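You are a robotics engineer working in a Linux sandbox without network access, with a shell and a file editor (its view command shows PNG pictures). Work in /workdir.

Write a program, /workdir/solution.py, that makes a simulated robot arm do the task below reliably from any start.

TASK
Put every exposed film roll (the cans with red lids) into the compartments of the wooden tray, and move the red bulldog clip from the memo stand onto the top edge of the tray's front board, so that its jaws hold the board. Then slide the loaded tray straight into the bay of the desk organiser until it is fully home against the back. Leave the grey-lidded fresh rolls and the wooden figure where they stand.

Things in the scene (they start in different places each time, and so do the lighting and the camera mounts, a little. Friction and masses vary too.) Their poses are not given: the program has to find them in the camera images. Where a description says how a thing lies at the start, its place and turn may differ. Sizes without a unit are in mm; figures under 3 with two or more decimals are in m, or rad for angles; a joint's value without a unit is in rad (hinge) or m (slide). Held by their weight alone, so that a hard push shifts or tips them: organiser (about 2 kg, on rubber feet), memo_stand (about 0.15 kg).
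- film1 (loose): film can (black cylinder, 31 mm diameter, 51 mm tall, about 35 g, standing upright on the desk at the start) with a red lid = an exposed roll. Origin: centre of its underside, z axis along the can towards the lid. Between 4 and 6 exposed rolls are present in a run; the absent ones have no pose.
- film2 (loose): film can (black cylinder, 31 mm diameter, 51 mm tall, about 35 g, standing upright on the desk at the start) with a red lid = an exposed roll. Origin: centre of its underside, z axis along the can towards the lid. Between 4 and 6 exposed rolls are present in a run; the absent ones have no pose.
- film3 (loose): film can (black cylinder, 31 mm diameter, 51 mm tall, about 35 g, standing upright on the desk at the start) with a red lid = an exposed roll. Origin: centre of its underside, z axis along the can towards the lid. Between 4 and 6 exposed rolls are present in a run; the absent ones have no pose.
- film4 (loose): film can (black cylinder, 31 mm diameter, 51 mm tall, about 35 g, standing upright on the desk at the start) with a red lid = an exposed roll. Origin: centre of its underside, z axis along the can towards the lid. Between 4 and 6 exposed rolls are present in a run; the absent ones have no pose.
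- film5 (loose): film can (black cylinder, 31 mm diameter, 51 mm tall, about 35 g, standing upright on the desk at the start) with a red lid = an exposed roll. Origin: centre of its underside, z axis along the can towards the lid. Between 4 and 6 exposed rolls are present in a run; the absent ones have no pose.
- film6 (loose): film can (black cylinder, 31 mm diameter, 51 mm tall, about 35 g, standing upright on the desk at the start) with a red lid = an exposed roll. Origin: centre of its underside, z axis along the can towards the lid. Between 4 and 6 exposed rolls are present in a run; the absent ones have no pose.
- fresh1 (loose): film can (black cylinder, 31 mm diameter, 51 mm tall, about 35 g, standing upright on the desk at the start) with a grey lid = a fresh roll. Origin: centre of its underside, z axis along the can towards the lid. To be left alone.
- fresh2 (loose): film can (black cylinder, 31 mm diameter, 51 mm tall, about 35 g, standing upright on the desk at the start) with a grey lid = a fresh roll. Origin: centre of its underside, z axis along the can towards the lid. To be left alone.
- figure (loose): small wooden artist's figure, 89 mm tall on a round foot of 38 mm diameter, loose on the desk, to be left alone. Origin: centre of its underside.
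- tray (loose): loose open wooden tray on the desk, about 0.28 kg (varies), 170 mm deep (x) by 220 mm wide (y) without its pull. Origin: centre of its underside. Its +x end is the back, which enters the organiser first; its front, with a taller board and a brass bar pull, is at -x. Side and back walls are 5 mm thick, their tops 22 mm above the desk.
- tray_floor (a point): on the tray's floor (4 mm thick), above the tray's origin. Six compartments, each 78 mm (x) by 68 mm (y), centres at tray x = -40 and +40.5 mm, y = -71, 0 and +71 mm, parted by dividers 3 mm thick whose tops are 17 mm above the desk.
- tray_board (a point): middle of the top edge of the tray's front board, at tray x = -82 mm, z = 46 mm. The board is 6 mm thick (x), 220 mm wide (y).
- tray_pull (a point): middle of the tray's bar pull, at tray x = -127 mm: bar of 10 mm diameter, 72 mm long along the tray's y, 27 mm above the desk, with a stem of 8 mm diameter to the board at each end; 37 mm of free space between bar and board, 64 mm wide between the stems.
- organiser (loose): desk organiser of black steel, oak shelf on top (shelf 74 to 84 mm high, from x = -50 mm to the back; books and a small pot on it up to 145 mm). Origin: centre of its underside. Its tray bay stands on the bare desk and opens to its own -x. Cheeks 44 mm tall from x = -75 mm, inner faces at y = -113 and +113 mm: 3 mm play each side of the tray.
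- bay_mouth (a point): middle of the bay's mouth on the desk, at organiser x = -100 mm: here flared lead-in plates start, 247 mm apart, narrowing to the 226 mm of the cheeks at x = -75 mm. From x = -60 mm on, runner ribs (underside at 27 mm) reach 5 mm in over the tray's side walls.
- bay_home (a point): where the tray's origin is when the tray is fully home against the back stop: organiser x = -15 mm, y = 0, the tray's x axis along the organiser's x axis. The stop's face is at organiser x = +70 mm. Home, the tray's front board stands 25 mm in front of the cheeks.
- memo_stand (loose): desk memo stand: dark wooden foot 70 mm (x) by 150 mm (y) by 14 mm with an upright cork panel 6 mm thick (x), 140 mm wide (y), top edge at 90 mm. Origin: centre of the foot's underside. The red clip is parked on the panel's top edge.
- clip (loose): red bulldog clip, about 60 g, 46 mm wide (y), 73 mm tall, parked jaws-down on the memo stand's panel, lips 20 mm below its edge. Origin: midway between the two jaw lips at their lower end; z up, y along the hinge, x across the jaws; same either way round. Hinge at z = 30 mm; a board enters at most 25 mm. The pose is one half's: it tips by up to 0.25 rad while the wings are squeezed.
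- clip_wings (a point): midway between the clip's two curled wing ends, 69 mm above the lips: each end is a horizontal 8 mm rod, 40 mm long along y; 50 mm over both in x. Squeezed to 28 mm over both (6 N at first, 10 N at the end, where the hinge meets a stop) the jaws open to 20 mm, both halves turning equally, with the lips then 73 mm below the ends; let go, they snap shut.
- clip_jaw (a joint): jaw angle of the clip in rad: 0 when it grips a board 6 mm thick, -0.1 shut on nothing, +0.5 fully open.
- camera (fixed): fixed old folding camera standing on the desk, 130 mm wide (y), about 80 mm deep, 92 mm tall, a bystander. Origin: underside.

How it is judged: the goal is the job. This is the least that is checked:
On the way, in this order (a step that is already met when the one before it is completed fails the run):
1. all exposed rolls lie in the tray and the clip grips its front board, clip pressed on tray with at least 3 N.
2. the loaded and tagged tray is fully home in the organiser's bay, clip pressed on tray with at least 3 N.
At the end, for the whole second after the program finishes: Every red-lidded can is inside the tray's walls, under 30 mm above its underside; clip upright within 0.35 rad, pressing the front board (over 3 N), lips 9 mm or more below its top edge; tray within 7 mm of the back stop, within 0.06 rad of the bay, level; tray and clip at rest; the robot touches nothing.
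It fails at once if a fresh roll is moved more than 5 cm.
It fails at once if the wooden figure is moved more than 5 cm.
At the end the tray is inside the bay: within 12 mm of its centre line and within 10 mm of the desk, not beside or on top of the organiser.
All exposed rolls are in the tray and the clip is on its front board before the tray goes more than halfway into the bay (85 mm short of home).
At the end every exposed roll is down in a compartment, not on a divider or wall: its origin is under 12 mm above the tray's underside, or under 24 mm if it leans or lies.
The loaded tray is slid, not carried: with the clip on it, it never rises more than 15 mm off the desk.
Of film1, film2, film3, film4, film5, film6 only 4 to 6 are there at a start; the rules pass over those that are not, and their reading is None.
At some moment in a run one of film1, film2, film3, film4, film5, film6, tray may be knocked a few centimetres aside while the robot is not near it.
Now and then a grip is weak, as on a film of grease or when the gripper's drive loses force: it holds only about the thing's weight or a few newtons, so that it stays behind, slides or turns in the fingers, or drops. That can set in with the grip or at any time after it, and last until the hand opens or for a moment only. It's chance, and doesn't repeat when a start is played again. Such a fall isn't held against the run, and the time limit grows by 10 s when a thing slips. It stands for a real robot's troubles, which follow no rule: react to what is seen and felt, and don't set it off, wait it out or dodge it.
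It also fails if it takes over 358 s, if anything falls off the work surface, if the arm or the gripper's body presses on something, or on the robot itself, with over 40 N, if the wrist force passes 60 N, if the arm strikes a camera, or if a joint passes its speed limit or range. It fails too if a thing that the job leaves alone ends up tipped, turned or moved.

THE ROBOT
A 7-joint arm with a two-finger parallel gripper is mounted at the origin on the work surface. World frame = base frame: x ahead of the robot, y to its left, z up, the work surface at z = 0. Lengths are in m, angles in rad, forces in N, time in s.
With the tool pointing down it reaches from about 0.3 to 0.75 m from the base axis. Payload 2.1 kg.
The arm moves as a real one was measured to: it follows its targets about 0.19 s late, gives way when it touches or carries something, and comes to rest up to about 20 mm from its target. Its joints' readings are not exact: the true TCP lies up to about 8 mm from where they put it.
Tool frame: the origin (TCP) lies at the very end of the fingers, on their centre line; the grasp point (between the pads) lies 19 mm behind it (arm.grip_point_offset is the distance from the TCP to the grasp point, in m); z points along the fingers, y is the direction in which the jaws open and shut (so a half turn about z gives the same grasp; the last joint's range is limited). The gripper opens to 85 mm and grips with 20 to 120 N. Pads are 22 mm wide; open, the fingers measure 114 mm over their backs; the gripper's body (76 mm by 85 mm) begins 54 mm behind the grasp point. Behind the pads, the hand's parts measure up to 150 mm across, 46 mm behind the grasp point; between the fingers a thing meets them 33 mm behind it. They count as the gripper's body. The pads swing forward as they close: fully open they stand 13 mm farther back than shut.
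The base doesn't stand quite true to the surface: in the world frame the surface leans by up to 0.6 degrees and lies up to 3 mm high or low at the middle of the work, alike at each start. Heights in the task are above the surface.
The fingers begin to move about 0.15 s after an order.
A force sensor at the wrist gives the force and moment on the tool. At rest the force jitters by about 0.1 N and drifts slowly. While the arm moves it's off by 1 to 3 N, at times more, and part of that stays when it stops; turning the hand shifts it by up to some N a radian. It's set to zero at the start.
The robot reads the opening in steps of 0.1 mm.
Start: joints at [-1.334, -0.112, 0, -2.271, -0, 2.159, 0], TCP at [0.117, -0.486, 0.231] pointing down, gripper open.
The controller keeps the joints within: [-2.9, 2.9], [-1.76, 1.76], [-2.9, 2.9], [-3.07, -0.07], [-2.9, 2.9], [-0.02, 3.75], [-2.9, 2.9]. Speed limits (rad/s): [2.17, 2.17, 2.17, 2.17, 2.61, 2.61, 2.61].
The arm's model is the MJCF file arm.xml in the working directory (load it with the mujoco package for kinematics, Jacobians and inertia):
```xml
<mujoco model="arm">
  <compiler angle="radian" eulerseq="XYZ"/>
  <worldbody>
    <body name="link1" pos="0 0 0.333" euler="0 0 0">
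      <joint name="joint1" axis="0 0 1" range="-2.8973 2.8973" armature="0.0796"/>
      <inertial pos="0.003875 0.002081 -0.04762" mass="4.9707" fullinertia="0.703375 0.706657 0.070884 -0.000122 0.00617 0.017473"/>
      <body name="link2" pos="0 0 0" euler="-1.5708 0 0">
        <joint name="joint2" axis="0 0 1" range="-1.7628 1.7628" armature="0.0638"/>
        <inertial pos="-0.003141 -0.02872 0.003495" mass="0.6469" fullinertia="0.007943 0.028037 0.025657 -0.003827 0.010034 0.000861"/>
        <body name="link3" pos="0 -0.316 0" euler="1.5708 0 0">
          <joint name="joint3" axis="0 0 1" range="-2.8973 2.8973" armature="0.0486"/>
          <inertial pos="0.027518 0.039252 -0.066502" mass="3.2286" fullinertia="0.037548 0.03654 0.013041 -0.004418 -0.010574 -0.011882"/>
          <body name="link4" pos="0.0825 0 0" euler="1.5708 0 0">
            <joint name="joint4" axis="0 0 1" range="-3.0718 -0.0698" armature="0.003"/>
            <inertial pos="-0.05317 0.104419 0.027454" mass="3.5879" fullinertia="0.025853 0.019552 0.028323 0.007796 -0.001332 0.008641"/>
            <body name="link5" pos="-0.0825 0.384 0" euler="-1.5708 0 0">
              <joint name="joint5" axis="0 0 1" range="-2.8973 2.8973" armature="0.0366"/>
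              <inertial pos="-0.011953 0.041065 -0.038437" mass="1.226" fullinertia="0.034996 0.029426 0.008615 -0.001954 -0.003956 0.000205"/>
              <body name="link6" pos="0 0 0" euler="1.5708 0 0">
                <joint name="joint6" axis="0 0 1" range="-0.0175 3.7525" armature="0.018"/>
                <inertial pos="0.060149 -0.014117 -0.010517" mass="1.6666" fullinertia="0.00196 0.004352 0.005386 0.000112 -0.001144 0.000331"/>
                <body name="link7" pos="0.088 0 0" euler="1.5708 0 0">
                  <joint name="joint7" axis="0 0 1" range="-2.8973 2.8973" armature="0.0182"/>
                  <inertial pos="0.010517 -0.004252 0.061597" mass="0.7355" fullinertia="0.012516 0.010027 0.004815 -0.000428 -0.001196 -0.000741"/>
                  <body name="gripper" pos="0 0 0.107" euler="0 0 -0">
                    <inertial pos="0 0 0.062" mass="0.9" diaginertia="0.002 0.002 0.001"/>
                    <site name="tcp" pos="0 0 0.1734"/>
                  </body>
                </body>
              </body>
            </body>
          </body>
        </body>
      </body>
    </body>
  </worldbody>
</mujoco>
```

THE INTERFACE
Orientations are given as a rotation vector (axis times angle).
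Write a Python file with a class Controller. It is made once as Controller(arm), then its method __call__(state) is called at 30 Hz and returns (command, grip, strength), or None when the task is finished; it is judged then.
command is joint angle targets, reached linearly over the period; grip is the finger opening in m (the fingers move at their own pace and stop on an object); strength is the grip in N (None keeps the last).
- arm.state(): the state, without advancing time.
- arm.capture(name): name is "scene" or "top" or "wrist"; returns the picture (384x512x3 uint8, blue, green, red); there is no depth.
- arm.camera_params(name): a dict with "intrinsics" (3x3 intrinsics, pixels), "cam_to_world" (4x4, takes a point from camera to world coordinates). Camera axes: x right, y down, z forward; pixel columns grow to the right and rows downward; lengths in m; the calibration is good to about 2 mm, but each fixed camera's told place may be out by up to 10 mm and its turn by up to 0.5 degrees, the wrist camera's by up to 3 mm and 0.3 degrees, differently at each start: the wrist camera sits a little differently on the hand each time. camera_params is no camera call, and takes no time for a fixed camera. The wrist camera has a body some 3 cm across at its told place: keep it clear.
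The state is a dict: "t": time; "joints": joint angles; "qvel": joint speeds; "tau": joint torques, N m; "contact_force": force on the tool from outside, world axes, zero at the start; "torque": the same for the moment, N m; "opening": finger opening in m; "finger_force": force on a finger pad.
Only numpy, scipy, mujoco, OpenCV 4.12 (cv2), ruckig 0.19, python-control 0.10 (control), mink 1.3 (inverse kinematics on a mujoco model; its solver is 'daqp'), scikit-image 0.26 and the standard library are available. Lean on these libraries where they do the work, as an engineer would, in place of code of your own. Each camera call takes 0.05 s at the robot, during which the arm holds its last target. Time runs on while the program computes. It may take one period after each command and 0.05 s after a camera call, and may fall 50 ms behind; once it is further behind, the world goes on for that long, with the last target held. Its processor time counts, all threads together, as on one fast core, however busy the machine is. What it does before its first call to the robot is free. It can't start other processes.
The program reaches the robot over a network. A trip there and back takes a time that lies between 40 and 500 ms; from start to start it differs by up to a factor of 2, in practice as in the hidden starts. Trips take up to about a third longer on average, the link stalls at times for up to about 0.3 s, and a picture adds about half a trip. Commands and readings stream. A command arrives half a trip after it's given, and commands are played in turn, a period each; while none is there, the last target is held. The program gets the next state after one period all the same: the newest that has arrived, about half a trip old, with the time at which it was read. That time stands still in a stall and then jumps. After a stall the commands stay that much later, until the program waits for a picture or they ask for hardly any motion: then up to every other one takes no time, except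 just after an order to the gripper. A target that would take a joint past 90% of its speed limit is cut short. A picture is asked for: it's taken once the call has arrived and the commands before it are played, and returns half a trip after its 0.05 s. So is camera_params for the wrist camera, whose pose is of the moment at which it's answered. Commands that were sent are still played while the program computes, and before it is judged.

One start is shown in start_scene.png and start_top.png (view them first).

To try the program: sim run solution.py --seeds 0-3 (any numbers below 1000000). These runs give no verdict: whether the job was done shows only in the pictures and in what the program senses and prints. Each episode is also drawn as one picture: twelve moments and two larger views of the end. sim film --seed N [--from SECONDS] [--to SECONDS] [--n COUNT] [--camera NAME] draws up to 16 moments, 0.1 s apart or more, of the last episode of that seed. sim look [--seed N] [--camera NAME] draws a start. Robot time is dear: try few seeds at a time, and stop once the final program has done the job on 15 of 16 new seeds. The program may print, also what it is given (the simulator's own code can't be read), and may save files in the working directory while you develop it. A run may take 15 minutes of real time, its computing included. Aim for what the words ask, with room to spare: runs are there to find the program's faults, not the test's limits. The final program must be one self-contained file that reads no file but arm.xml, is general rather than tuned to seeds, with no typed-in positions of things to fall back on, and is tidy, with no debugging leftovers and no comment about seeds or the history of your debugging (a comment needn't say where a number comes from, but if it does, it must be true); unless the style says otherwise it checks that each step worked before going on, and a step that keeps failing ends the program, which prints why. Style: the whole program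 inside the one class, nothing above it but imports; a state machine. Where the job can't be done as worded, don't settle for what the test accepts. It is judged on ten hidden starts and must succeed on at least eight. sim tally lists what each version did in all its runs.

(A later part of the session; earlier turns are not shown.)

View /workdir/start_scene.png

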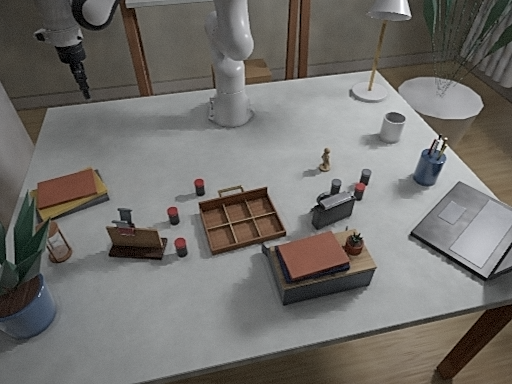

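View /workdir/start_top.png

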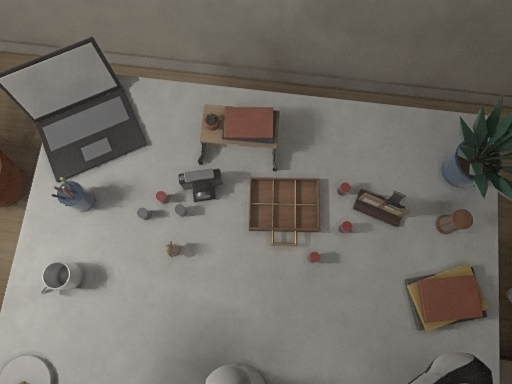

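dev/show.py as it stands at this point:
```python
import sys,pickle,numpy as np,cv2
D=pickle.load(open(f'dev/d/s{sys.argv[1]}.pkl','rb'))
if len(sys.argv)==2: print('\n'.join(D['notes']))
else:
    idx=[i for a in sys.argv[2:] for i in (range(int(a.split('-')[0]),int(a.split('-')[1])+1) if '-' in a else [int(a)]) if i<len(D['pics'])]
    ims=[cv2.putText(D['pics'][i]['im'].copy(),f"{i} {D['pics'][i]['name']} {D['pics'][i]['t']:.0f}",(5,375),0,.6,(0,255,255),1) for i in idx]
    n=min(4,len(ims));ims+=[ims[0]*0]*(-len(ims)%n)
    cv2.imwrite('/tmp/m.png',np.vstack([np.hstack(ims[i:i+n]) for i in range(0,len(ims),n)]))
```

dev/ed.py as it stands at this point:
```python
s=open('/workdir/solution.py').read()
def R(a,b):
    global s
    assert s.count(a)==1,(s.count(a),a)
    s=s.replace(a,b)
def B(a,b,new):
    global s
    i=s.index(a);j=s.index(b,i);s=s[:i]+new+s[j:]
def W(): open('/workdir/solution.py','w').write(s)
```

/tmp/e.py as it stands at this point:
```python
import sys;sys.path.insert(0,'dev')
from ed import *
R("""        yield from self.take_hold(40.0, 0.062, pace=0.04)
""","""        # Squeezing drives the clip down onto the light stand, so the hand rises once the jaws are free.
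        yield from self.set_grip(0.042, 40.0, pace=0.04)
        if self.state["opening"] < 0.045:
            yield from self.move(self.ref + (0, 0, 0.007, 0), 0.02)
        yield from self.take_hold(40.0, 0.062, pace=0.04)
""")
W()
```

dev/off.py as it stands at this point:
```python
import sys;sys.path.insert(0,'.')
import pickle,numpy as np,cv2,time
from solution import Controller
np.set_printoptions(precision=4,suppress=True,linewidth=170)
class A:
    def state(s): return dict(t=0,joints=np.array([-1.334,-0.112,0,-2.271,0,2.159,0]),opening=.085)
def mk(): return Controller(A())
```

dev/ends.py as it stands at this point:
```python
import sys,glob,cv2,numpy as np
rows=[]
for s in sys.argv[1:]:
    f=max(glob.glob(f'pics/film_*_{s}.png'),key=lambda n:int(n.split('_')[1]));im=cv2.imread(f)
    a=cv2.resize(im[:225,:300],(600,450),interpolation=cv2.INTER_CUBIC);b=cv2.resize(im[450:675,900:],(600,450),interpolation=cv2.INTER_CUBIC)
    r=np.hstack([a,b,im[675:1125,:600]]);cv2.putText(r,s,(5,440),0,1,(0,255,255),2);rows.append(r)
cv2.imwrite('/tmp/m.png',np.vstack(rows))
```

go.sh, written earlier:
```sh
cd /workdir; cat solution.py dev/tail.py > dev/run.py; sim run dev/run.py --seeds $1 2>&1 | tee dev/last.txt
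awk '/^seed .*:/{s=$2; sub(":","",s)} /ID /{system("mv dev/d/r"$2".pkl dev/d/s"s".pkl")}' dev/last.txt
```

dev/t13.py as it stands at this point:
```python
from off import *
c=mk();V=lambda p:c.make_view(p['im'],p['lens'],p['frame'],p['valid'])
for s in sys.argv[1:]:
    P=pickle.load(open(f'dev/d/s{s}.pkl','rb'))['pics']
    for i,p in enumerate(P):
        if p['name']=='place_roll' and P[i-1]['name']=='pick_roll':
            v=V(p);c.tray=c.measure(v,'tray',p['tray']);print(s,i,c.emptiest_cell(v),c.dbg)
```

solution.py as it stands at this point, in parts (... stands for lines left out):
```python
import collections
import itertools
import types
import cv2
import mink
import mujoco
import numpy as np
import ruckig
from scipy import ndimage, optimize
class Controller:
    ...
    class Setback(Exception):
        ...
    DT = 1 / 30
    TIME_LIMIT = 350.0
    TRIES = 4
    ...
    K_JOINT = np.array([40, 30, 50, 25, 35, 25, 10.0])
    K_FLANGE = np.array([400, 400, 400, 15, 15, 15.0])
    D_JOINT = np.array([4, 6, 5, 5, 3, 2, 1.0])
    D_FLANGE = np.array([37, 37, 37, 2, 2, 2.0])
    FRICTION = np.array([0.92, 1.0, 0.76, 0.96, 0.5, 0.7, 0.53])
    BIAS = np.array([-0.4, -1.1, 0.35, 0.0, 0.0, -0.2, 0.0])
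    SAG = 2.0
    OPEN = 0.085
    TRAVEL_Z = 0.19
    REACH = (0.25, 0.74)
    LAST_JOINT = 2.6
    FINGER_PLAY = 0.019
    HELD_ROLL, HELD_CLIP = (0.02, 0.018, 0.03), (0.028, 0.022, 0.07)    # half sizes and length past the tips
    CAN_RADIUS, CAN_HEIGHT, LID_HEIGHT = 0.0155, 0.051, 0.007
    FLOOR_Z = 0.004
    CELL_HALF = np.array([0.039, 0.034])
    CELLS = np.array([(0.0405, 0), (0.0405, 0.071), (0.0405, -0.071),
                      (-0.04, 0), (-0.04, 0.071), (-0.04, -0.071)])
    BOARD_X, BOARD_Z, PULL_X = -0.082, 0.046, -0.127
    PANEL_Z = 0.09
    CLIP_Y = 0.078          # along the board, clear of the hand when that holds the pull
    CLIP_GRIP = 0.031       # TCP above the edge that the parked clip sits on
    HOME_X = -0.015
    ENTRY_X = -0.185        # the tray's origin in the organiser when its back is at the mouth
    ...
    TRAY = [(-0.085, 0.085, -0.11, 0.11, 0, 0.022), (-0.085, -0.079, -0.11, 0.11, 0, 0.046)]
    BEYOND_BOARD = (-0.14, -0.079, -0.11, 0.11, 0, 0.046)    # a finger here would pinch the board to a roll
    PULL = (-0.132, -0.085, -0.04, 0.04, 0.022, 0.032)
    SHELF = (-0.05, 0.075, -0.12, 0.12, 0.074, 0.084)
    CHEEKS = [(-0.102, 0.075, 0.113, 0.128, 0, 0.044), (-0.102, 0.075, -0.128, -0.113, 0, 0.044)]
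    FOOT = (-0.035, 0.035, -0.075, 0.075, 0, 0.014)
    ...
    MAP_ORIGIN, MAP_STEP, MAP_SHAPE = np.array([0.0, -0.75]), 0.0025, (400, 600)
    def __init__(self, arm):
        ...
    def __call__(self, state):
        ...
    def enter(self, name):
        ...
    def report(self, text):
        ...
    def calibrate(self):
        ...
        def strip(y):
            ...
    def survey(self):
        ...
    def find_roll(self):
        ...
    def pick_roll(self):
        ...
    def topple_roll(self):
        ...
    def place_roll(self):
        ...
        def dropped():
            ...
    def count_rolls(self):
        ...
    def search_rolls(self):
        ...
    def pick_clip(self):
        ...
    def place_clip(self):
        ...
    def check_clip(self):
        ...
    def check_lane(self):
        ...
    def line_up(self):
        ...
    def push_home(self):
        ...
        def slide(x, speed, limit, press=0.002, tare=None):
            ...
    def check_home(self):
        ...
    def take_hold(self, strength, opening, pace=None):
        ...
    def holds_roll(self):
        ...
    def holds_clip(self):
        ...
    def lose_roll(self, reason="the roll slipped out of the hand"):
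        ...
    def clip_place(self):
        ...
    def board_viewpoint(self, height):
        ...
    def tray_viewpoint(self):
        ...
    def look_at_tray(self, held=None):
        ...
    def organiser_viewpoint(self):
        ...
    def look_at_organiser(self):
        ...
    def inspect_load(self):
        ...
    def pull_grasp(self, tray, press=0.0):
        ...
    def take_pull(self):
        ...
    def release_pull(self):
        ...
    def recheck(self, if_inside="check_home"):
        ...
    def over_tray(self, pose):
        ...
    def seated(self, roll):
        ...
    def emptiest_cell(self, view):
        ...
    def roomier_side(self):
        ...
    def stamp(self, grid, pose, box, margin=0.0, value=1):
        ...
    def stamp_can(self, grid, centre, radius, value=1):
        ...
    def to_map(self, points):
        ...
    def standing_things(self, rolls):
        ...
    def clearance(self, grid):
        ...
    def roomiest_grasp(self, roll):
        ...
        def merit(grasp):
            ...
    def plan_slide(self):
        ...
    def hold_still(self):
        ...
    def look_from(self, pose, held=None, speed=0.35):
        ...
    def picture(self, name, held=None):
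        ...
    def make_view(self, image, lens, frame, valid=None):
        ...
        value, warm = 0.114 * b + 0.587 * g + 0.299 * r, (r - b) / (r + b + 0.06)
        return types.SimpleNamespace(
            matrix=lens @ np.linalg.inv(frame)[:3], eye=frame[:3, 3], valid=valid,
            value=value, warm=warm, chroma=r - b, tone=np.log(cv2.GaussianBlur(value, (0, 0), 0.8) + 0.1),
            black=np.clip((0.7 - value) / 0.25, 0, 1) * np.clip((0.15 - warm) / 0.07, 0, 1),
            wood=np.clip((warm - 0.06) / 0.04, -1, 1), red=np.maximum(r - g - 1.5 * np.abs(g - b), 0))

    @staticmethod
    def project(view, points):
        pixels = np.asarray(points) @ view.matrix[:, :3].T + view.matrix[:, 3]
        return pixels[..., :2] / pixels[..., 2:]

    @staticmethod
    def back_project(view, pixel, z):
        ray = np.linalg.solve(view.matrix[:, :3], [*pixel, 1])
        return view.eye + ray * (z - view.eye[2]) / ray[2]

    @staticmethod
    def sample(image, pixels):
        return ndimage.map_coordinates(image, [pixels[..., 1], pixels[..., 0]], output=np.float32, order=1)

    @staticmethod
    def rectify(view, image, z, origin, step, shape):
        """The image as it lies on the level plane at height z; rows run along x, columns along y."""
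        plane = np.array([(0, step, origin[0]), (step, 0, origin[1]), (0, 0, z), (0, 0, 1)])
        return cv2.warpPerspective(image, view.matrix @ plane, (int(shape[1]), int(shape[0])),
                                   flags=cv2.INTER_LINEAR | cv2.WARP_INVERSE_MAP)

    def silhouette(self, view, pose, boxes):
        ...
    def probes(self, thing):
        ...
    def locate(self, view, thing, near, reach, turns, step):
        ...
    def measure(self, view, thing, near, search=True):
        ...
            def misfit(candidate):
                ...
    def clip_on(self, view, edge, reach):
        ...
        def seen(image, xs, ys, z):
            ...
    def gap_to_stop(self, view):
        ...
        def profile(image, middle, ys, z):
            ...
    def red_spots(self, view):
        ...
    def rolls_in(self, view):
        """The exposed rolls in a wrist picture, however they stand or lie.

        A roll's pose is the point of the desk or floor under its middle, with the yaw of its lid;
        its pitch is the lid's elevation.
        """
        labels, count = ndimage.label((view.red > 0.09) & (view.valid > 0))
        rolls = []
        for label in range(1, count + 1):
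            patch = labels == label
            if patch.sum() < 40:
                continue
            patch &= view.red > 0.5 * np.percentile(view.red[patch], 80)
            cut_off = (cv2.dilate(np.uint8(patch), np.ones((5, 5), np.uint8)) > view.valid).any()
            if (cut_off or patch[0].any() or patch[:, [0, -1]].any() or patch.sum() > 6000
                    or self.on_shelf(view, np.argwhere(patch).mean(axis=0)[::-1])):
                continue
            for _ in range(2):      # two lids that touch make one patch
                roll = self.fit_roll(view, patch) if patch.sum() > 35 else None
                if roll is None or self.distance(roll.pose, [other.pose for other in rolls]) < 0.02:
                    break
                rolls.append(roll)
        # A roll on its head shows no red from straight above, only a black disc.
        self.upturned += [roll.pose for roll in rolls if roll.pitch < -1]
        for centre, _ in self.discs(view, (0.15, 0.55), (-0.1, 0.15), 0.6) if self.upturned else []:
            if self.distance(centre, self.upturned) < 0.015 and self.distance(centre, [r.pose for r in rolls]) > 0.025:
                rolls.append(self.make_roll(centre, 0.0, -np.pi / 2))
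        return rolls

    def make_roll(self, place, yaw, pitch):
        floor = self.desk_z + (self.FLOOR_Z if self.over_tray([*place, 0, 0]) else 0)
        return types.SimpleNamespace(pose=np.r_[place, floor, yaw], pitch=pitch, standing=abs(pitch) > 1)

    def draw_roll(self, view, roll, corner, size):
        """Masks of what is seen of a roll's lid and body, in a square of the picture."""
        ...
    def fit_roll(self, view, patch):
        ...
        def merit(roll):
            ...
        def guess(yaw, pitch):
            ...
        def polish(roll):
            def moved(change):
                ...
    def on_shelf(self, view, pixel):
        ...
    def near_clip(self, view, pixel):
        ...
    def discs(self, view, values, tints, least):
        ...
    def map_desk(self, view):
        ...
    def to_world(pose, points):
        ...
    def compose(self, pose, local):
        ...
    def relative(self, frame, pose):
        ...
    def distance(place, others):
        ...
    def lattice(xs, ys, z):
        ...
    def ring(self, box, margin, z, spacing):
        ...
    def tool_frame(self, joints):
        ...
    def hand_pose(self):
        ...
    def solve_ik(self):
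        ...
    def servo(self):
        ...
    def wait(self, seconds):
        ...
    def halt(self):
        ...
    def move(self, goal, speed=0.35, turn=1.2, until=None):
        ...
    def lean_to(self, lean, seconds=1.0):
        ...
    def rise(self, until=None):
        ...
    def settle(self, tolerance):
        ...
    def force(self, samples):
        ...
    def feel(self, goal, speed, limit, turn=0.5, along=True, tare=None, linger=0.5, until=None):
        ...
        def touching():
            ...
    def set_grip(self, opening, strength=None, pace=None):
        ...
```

Call bash:
```json
{"restart": true}
```

```bash
cd /workdir; md5sum solution.py; grep -n -i "dbg\|seed\|debug" solution.py; head -13 solution.py; timeout 30 sim tally | tail -3; ls -lt pics | head -6; pgrep -af "sim run"; for d in $(ls -dt /tmp/bash_jobs.*/* 2>/dev/null | head -4); do grep -l "seed 204" $d/stdout 2>/dev/null; done
```

```text
b56f3edb58c3fcf99800730d3b437608  solution.py
import collections
import itertools
import types

import cv2
import mink
import mujoco
import numpy as np
import ruckig
from scipy import ndimage, optimize


class Controller:
version 21, dev/run.py: 1 runs, on seeds 100; peak wrist force 6 N, highest fall 0 mm, largest shift of a thing to be left alone 2 mm
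version 22, dev/run.py: 2 runs, on seeds 100,103; peak wrist force 2 N, highest fall 0 mm, largest shift of a thing to be left alone 0 mm
version 23, solution.py as it stands: 8 runs, on seeds 200-207; peak wrist force 17 N, highest fall 0 mm, largest shift of a thing to be left alone 1 mm
total 110944
-rw-r--r-- 1 agent agent 1982922 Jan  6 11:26 film_50_203.png
-rw-r--r-- 1 agent agent 2031364 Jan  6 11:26 film_50_202.png
-rw-r--r-- 1 agent agent 2035507 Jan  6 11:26 film_50_201.png
-rw-r--r-- 1 agent agent 1962252 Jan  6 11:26 film_50_200.png
-rw-r--r-- 1 agent agent 1877060 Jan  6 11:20 film_46_103.png
/tmp/bash_jobs.1000/d4aa230cfa18/stdout
```

```bash
cat /tmp/bash_jobs.1000/d4aa230cfa18/stdout /tmp/bash_jobs.1000/d4aa230cfa18/stderr
```

```text
seed 204: ran (92.84 s, 2.02 s of it while the program computed)
  peaks (forces smoothed over 0.04 s; joint_speed as a share of its limit): {'wrist_N': 6.43, 'joint_speed': 0.56}
  printed:
       8.9 s  survey: 4 exposed rolls to load
      29.2 s  place_roll: 1 in the tray
      50.5 s  place_roll: 2 in the tray
      62.0 s  count_rolls: something red is still outside the compartments
      71.6 s  count_rolls: a roll is missing
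      91.1 s  search_rolls: giving up: the missing roll is nowhere in sight
```

```bash
cd /workdir && cat > dev/x8.py <<'EOF'

_B2=Controller
class Controller(_B2):
    def red_spots(s,v):
        r=super().red_spots(v); print('spots',[(p.round(3).tolist(),round(float(x),2)) for p,x in r]); return r
    def find_roll(s):
        for lead in sorted(s.leads,key=lambda l:np.linalg.norm(l-s.tray[:2])):
            v=yield from s.look_from(s.compose([*lead,.21,np.arctan2(lead[1],lead[0])],(.05,0,0,0))); s.rolls_in(v)
EOF
timeout 100 sh dev/go.sh 204 dev/x8.py; python dev/show.py 204; python dev/show.py 204 1 5-11
```

View /tmp/m.png

```text
seed 204: ran (20.03 s, 0.45 s of it while the program computed)
  peaks (forces smoothed over 0.04 s; joint_speed as a share of its limit): {'wrist_N': 1.65, 'joint_speed': 0.51}
  printed:
    ID 0ed9ef26
    spots [([0.497, -0.212], 0.48), ([0.482, 0.219], 0.51), ([0.453, 0.286], 0.51), ([0.41, -0.17], 0.48)]
       8.8 s  survey: 4 exposed rolls to load
seed 204 drawn, picture: /workdir/pics/film_55_204.png
1 run
1.1 [-1] calibrate grip (0.0,) 0.0 0.0
5.3 [2] survey tray [ 0.5556 -0.0367  0.0014 -0.2974]
7.6 [3] survey organiser [ 0.7826  0.0602 -0.0003 -0.0612]
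8.8 [4] survey organiser [ 0.7824  0.0602 -0.0004 -0.0608]
11.2 [5] find_roll rolls [([0.493, -0.214, 0.0], 1.57, False)]
13.5 [6] find_roll rolls [([0.409, -0.171, 0.0], 1.57, False), ([0.494, -0.215, 0.0], 1.57, False)]
16.6 [7] find_roll rolls [([0.482, 0.224, 0.0], 1.57, False), ([0.453, 0.29, 0.0], 1.57, False)]
18.3 [8] find_roll rolls [([0.483, 0.222, 0.0], 1.57, False), ([0.453, 0.289, 0.0], 1.57, False)]
```

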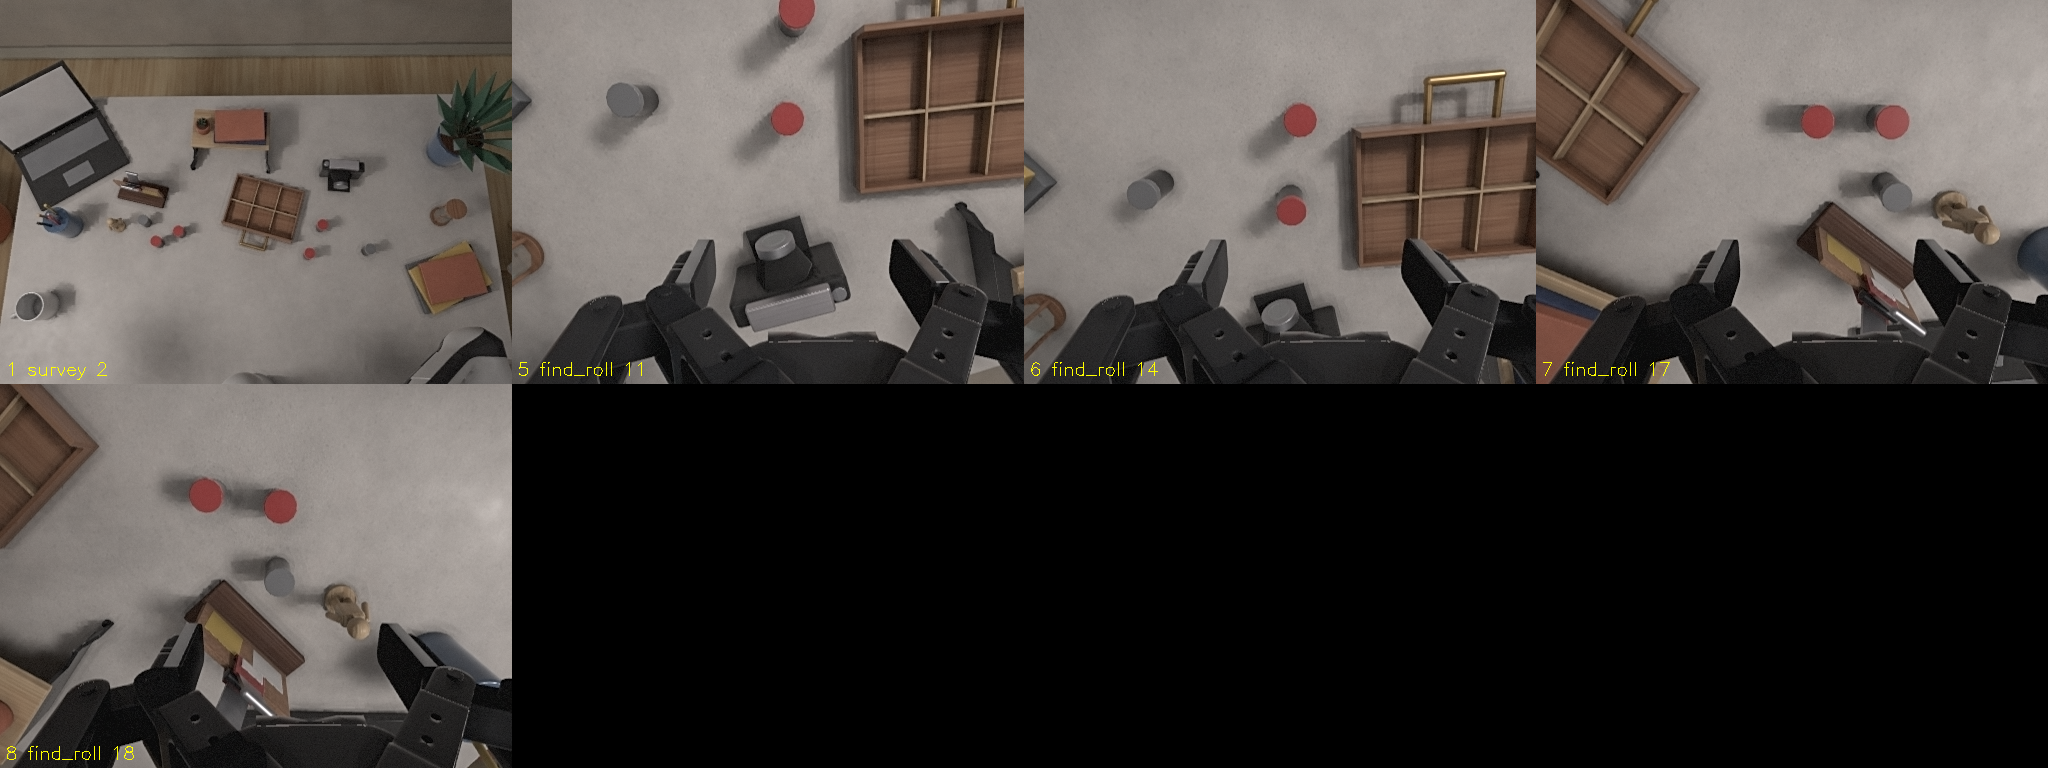

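```bash
cd /workdir && timeout 150 sh dev/go.sh 204; python dev/show.py 204 | awk '$1>50'; python dev/show.py 204 13-20
```

View /tmp/m.png

```text
seed 204: ran (93.17 s, 2.27 s of it while the program computed)
  peaks (forces smoothed over 0.04 s; joint_speed as a share of its limit): {'wrist_N': 6.44, 'joint_speed': 0.55}
  printed:
    ID 4c0d3649
       8.8 s  survey: 4 exposed rolls to load
      29.2 s  place_roll: 1 in the tray
      50.2 s  place_roll: 2 in the tray
      61.9 s  count_rolls: something red is still outside the compartments
      71.5 s  count_rolls: a roll is missing
      91.3 s  search_rolls: giving up: the missing roll is nowhere in sight
seed 204 drawn, picture: /workdir/pics/film_56_204.png
1 run
50.2 [12] place_roll tray [ 0.5557 -0.036   0.0004 -0.2978]
50.2 [12] place_roll rolls [([0.616, 0.017, 0.0], 1.57, True), ([0.596, -0.051, 0.0], 1.57, True)]
53.0 [13] find_roll rolls [([0.616, 0.015, 0.0], 1.57, True)]
54.9 [14] find_roll rolls []
61.9 [16] count_rolls tray [ 0.5559 -0.0367  0.0012 -0.2986]
61.9 [16] count_rolls rolls [([0.596, -0.052, 0.0], 1.57, True), ([0.617, 0.016, 0.0], 1.57, True)]
64.6 [17] find_roll rolls []
71.5 [19] count_rolls tray [ 0.5556 -0.0367  0.0013 -0.2988]
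71.5 [19] count_rolls rolls [([0.616, 0.016, 0.0], 1.57, True), ([0.596, -0.052, 0.0], 1.57, True)]
74.5 [20] search_rolls rolls []
77.0 [21] search_rolls rolls []
79.9 [22] search_rolls rolls [([0.595, -0.052, 0.0], 1.57, True), ([0.616, 0.016, 0.0], 1.57, True)]
82.8 [23] search_rolls rolls []
85.8 [24] search_rolls rolls []
88.4 [25] search_rolls rolls [([0.598, -0.053, 0.0], 1.57, True)]
91.3 [26] search_rolls rolls []
```

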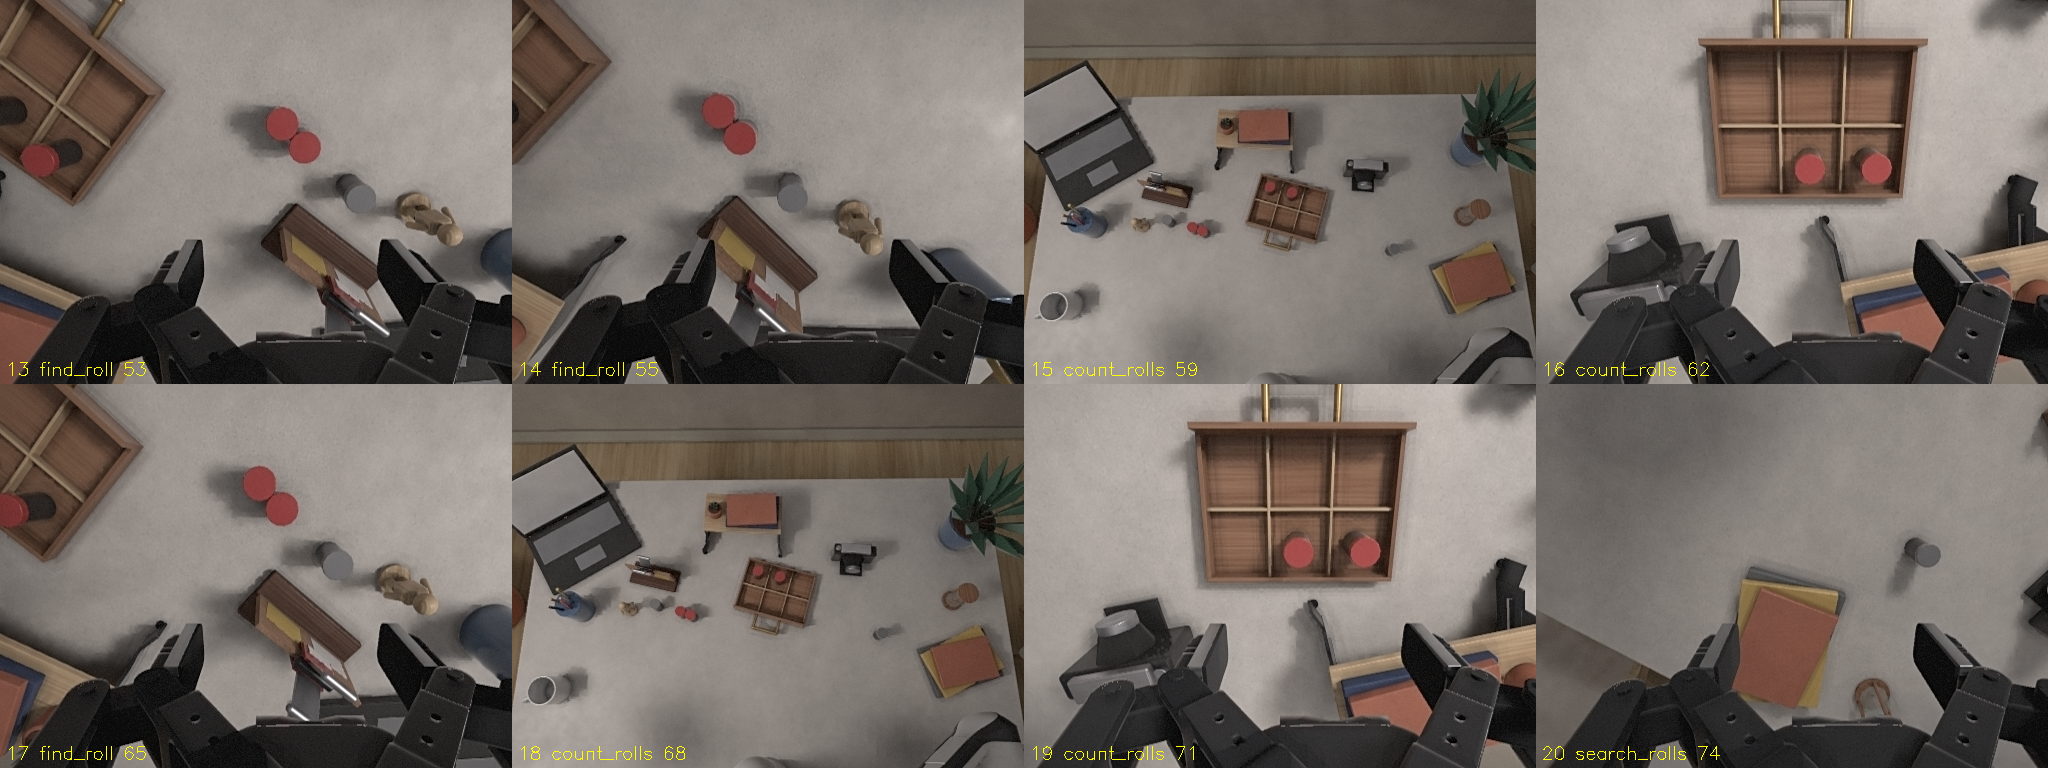

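```bash
cd /workdir && cp solution.py dev/v23.py && cat > /tmp/e.py <<'EOF'
import sys;sys.path.insert(0,'dev')
from ed import *
B("            for _ in range(2):      # two lids that touch","        # A roll on its head","""            for part in self.split_lids(patch):
                for _ in range(2):      # the lids of rolls that lie side by side still make one patch
                    roll = self.fit_roll(view, part) if part.sum() > 35 else None
                    if roll is None or self.distance(roll.pose, [other.pose for other in rolls]) < 0.02:
                        break
                    rolls.append(roll)
""")
R("    def make_roll(self",'''    @staticmethod
    def split_lids(patch):
        """A red patch cut at its waists, where the round lids of standing rolls touch."""
        depth = cv2.distanceTransform(np.uint8(ndimage.binary_fill_holes(patch)), cv2.DIST_L2, 5)
        cores, count = ndimage.label(depth > 0.8 * depth.max())
        if count < 2 or depth.max() < 9:
            return [patch]
        nearest = cores[tuple(ndimage.distance_transform_edt(cores == 0, return_distances=False, return_indices=True))]
        return [patch & (nearest == core) for core in range(1, count + 1)]

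    def make_roll(self''')
W()
EOF
python /tmp/e.py; awk 'length>120{print FNR": "$0}' solution.py; cat > dev/t27.py <<'EOF'
from off import *
c=mk();V=lambda p:c.make_view(p['im'],p['lens'],p['frame'],p['valid'])
for s,idx in ((204,(13,14,17,25)),(36,range(5,30,2)),(51,range(5,30,2))):
    P=pickle.load(open(f'dev/d/s{s}.pkl','rb'))['pics'];o=[]
    for i in idx:
        p=P[i]
        if p['valid'] is None: continue
        c.tray,c.stand,c.desk_z,c.tagged,c.clip_side,c.organiser=p['tray'],p['stand'],p['desk_z'],p['tagged'],p['side'],p['org'];v=V(p)
        a=[(*r.pose[:2].round(3).tolist(),round(float(r.pitch),1)) for r in c.rolls_in(v)]
        c.split_lids=lambda q:[q];b=[(*r.pose[:2].round(3).tolist(),round(float(r.pitch),1)) for r in c.rolls_in(v)];del c.split_lids
        o.append('same' if a==b else a)
    print(s,o)
EOF
timeout 40 python dev/t27.py; md5sum solution.py; (timeout 520 sim run solution.py --seeds 204-207 > dev/final.txt 2>&1 &)
```

```text
204 [[(0.483, 0.224, 1.6), (0.494, 0.254, 1.6), (0.616, 0.015, 1.6)], [(0.483, 0.223, 1.6), (0.494, 0.253, 1.6)], [(0.482, 0.224, 1.6), (0.494, 0.254, 1.6)], 'same']
36 ['same', 'same', 'same', 'same', 'same', 'same', 'same', 'same', 'same', 'same', 'same', 'same', 'same']
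51 ['same', 'same', 'same', 'same', 'same', 'same', 'same', 'same', 'same', 'same', 'same', 'same', 'same']
f02d8f0ce1a0b09c329fe7285215ab39  solution.py
```

```bash
cd /workdir && for i in $(seq 1 105); do pgrep -f "sim run solution" >/dev/null || break; sleep 5; done; cat dev/final.txt; timeout 15 sim tally | tail -1; timeout 15 python dev/ends.py 204 205 206 207
```

View /tmp/m.png

```text
seed 204: ran (219.6 s, 2.87 s of it while the program computed)
  peaks (forces smoothed over 0.04 s; joint_speed as a share of its limit): {'wrist_N': 12.64, 'joint_speed': 0.57}
  printed:
       8.8 s  survey: 4 exposed rolls to load
      29.7 s  place_roll: 1 in the tray
      51.6 s  place_roll: 2 in the tray
      56.5 s  pick_roll: the roll is not where it was
      60.8 s  pick_roll: the roll is not where it was
      82.8 s  place_roll: 3 in the tray
      92.8 s  count_rolls: a roll is missing
     126.2 s  place_roll: 4 in the tray
     160.0 s  check_clip: the clip is on the front board
     162.8 s  check_lane: the tray is -111.4 mm and -0.242 rad off the bay's line
     189.3 s  check_lane: the tray is -1.8 mm and -0.002 rad off the bay's line
     215.9 s  check_home: the tray is 1.3 mm from the back stop
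     217.8 s  check_home: done
seed 205: ran (211.03 s, 4.32 s of it while the program computed)
  peaks (forces smoothed over 0.04 s; joint_speed as a share of its limit): {'wrist_N': 18.39, 'joint_speed': 0.54}
  printed:
       8.4 s  survey: 5 exposed rolls to load
      29.0 s  place_roll: 1 in the tray
      50.9 s  place_roll: 2 in the tray
      72.7 s  place_roll: 3 in the tray
      94.8 s  place_roll: 4 in the tray
     119.5 s  place_roll: 5 in the tray
     152.9 s  check_clip: the clip is on the front board
     155.6 s  check_lane: the tray is -37.7 mm and -0.420 rad off the bay's line
     181.5 s  check_lane: the tray is -2.4 mm and -0.008 rad off the bay's line
     207.7 s  check_home: the tray is 1.7 mm from the back stop
     209.4 s  check_home: done
seed 206: ran (188.72 s, 2.86 s of it while the program computed)
  peaks (forces smoothed over 0.04 s; joint_speed as a share of its limit): {'wrist_N': 11.54, 'joint_speed': 0.51}
  printed:
       8.6 s  survey: 4 exposed rolls to load
      29.7 s  place_roll: 1 in the tray
      51.8 s  place_roll: 2 in the tray
      74.0 s  place_roll: 3 in the tray
      96.8 s  place_roll: 4 in the tray
     130.4 s  check_clip: the clip is on the front board
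     133.3 s  check_lane: the tray is -28.3 mm and 0.260 rad off the bay's line
     158.2 s  check_lane: the tray is -1.3 mm and -0.003 rad off the bay's line
     185.3 s  check_home: the tray is 1.5 mm from the back stop
     186.9 s  check_home: done
seed 207: ran (211.63 s, 3.65 s of it while the program computed)
  peaks (forces smoothed over 0.04 s; joint_speed as a share of its limit): {'wrist_N': 15.45, 'joint_speed': 0.64}
  printed:
       7.8 s  survey: 5 exposed rolls to load
      27.0 s  place_roll: 1 in the tray
      47.2 s  place_roll: 2 in the tray
      67.6 s  place_roll: 3 in the tray
      88.0 s  place_roll: 4 in the tray
     109.2 s  place_roll: 5 in the tray
     115.3 s  pick_roll: the roll is not where it was
     119.1 s  pick_roll: the roll is not where it was
     154.9 s  check_clip: the clip is on the front board
     157.6 s  check_lane: the tray is -33.4 mm and -0.162 rad off the bay's line
     181.4 s  check_lane: the tray is -1.6 mm and -0.011 rad off the bay's line
     208.4 s  check_home: the tray is 0.7 mm from the back stop
     210.0 s  check_home: done
seed 204 drawn, picture: /workdir/pics/film_60_204.png
seed 205 drawn, picture: /workdir/pics/film_60_205.png
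seed 206 drawn, picture: /workdir/pics/film_60_206.png
seed 207 drawn, picture: /workdir/pics/film_60_207.png
4 run
version 26, solution.py as it stands: 4 runs, on seeds 204-207; peak wrist force 18 N, highest fall 0 mm, largest shift of a thing to be left alone 0 mm
```

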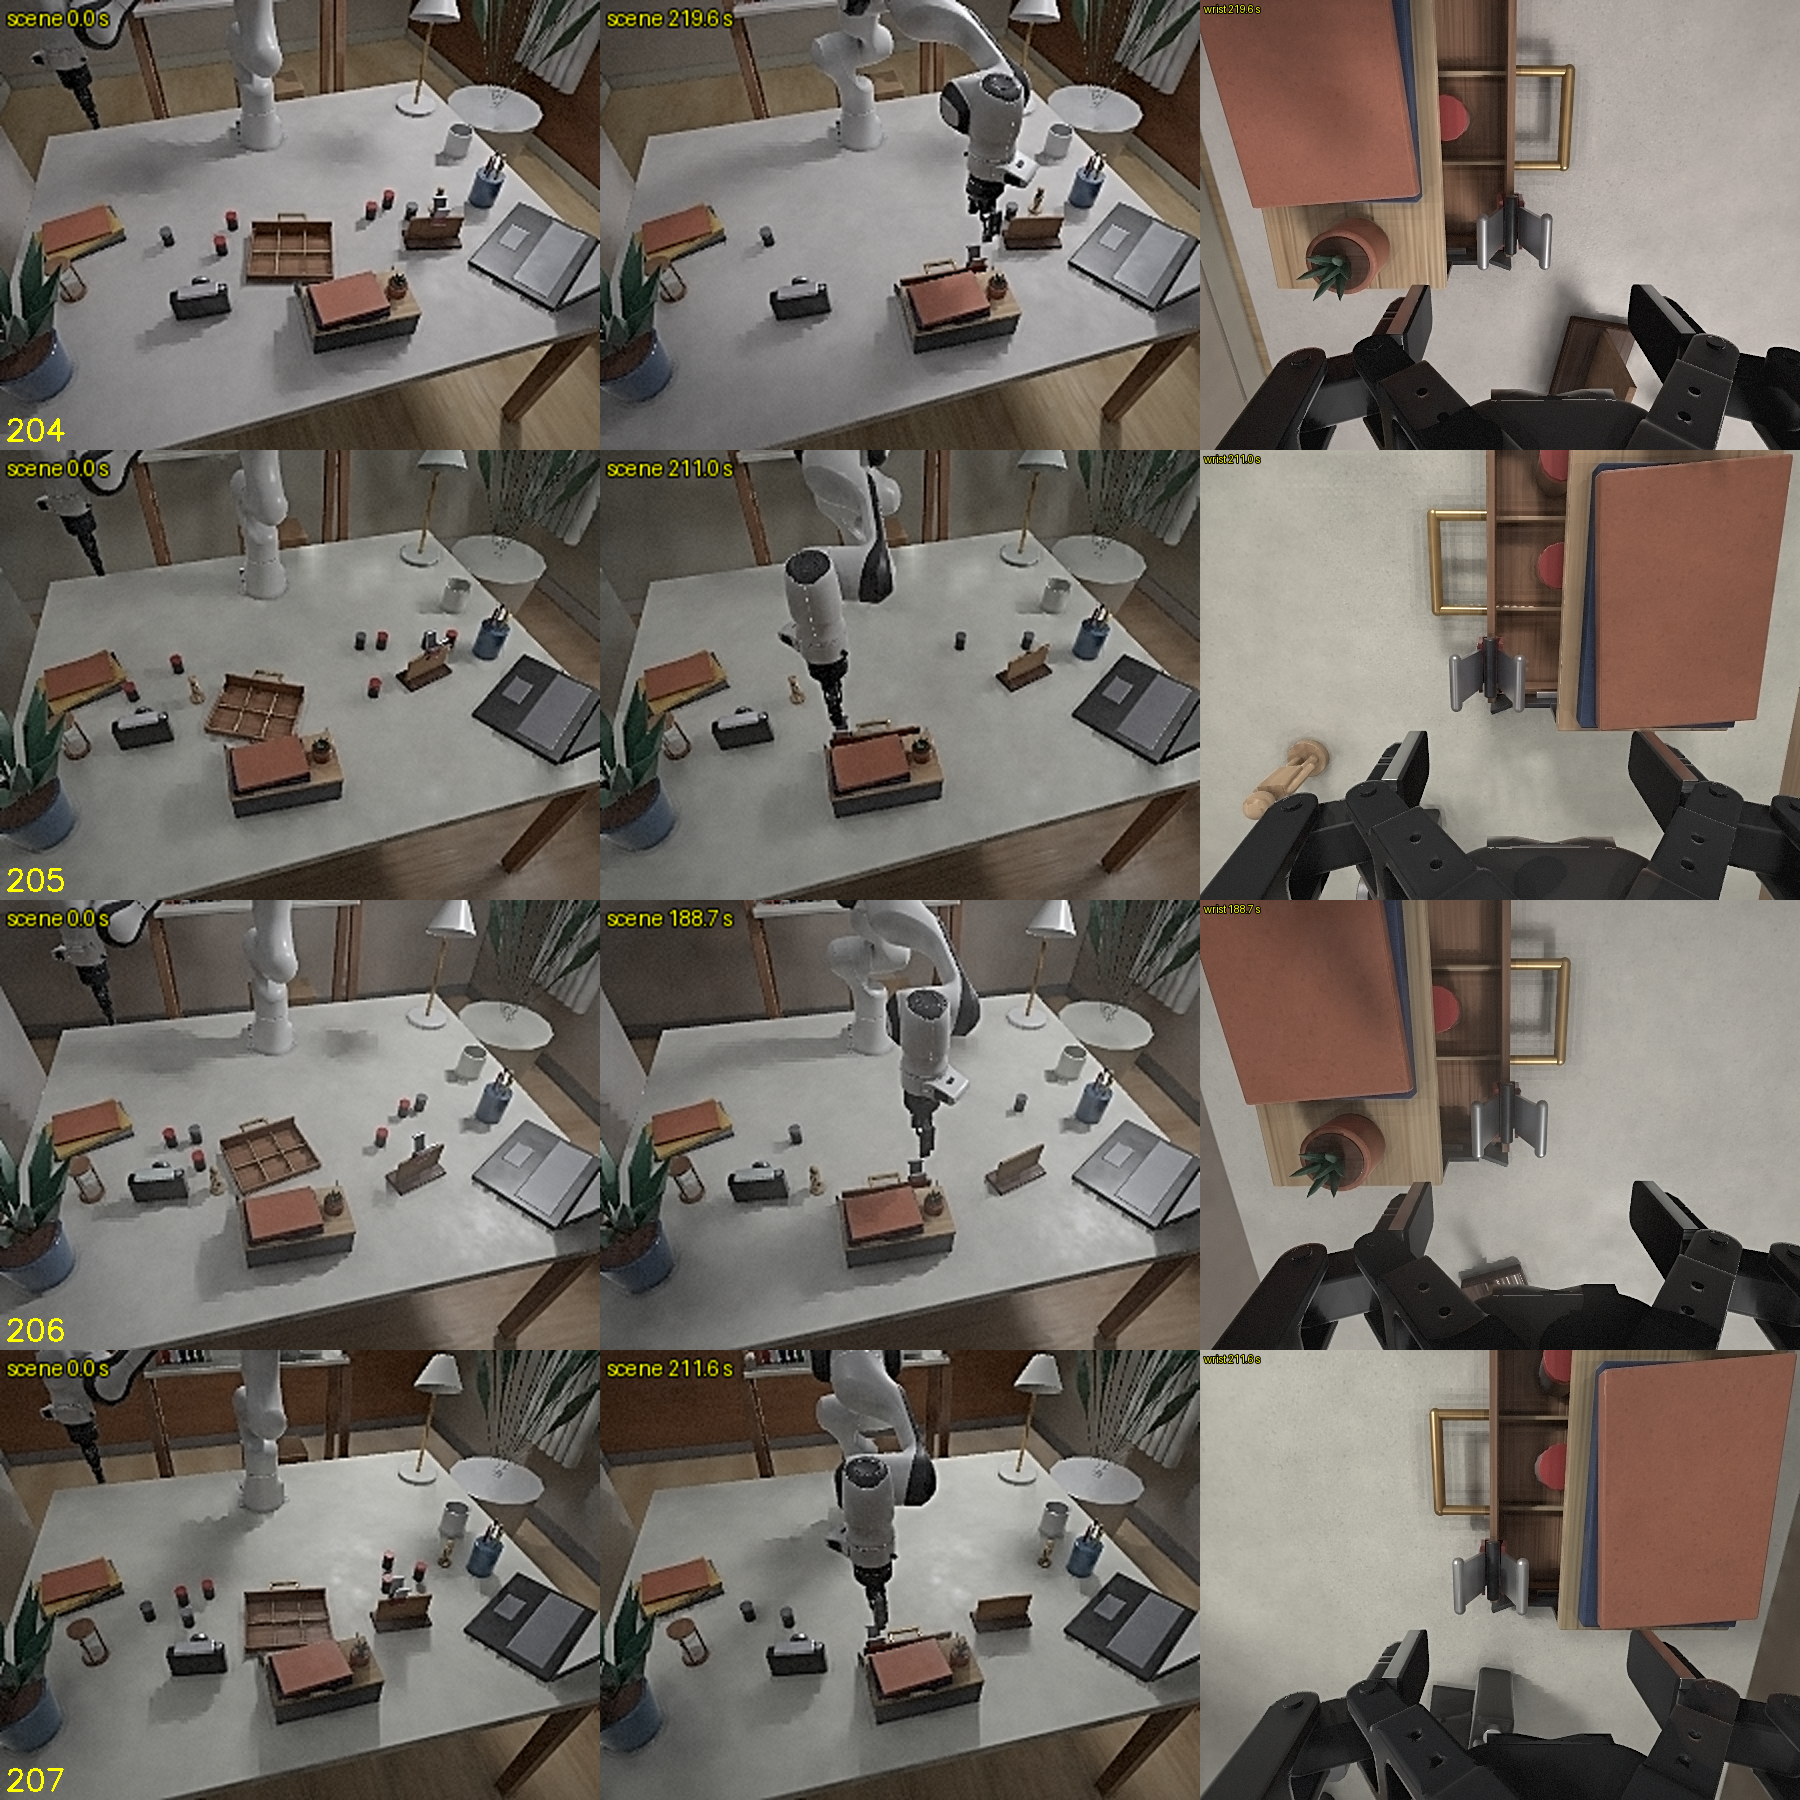

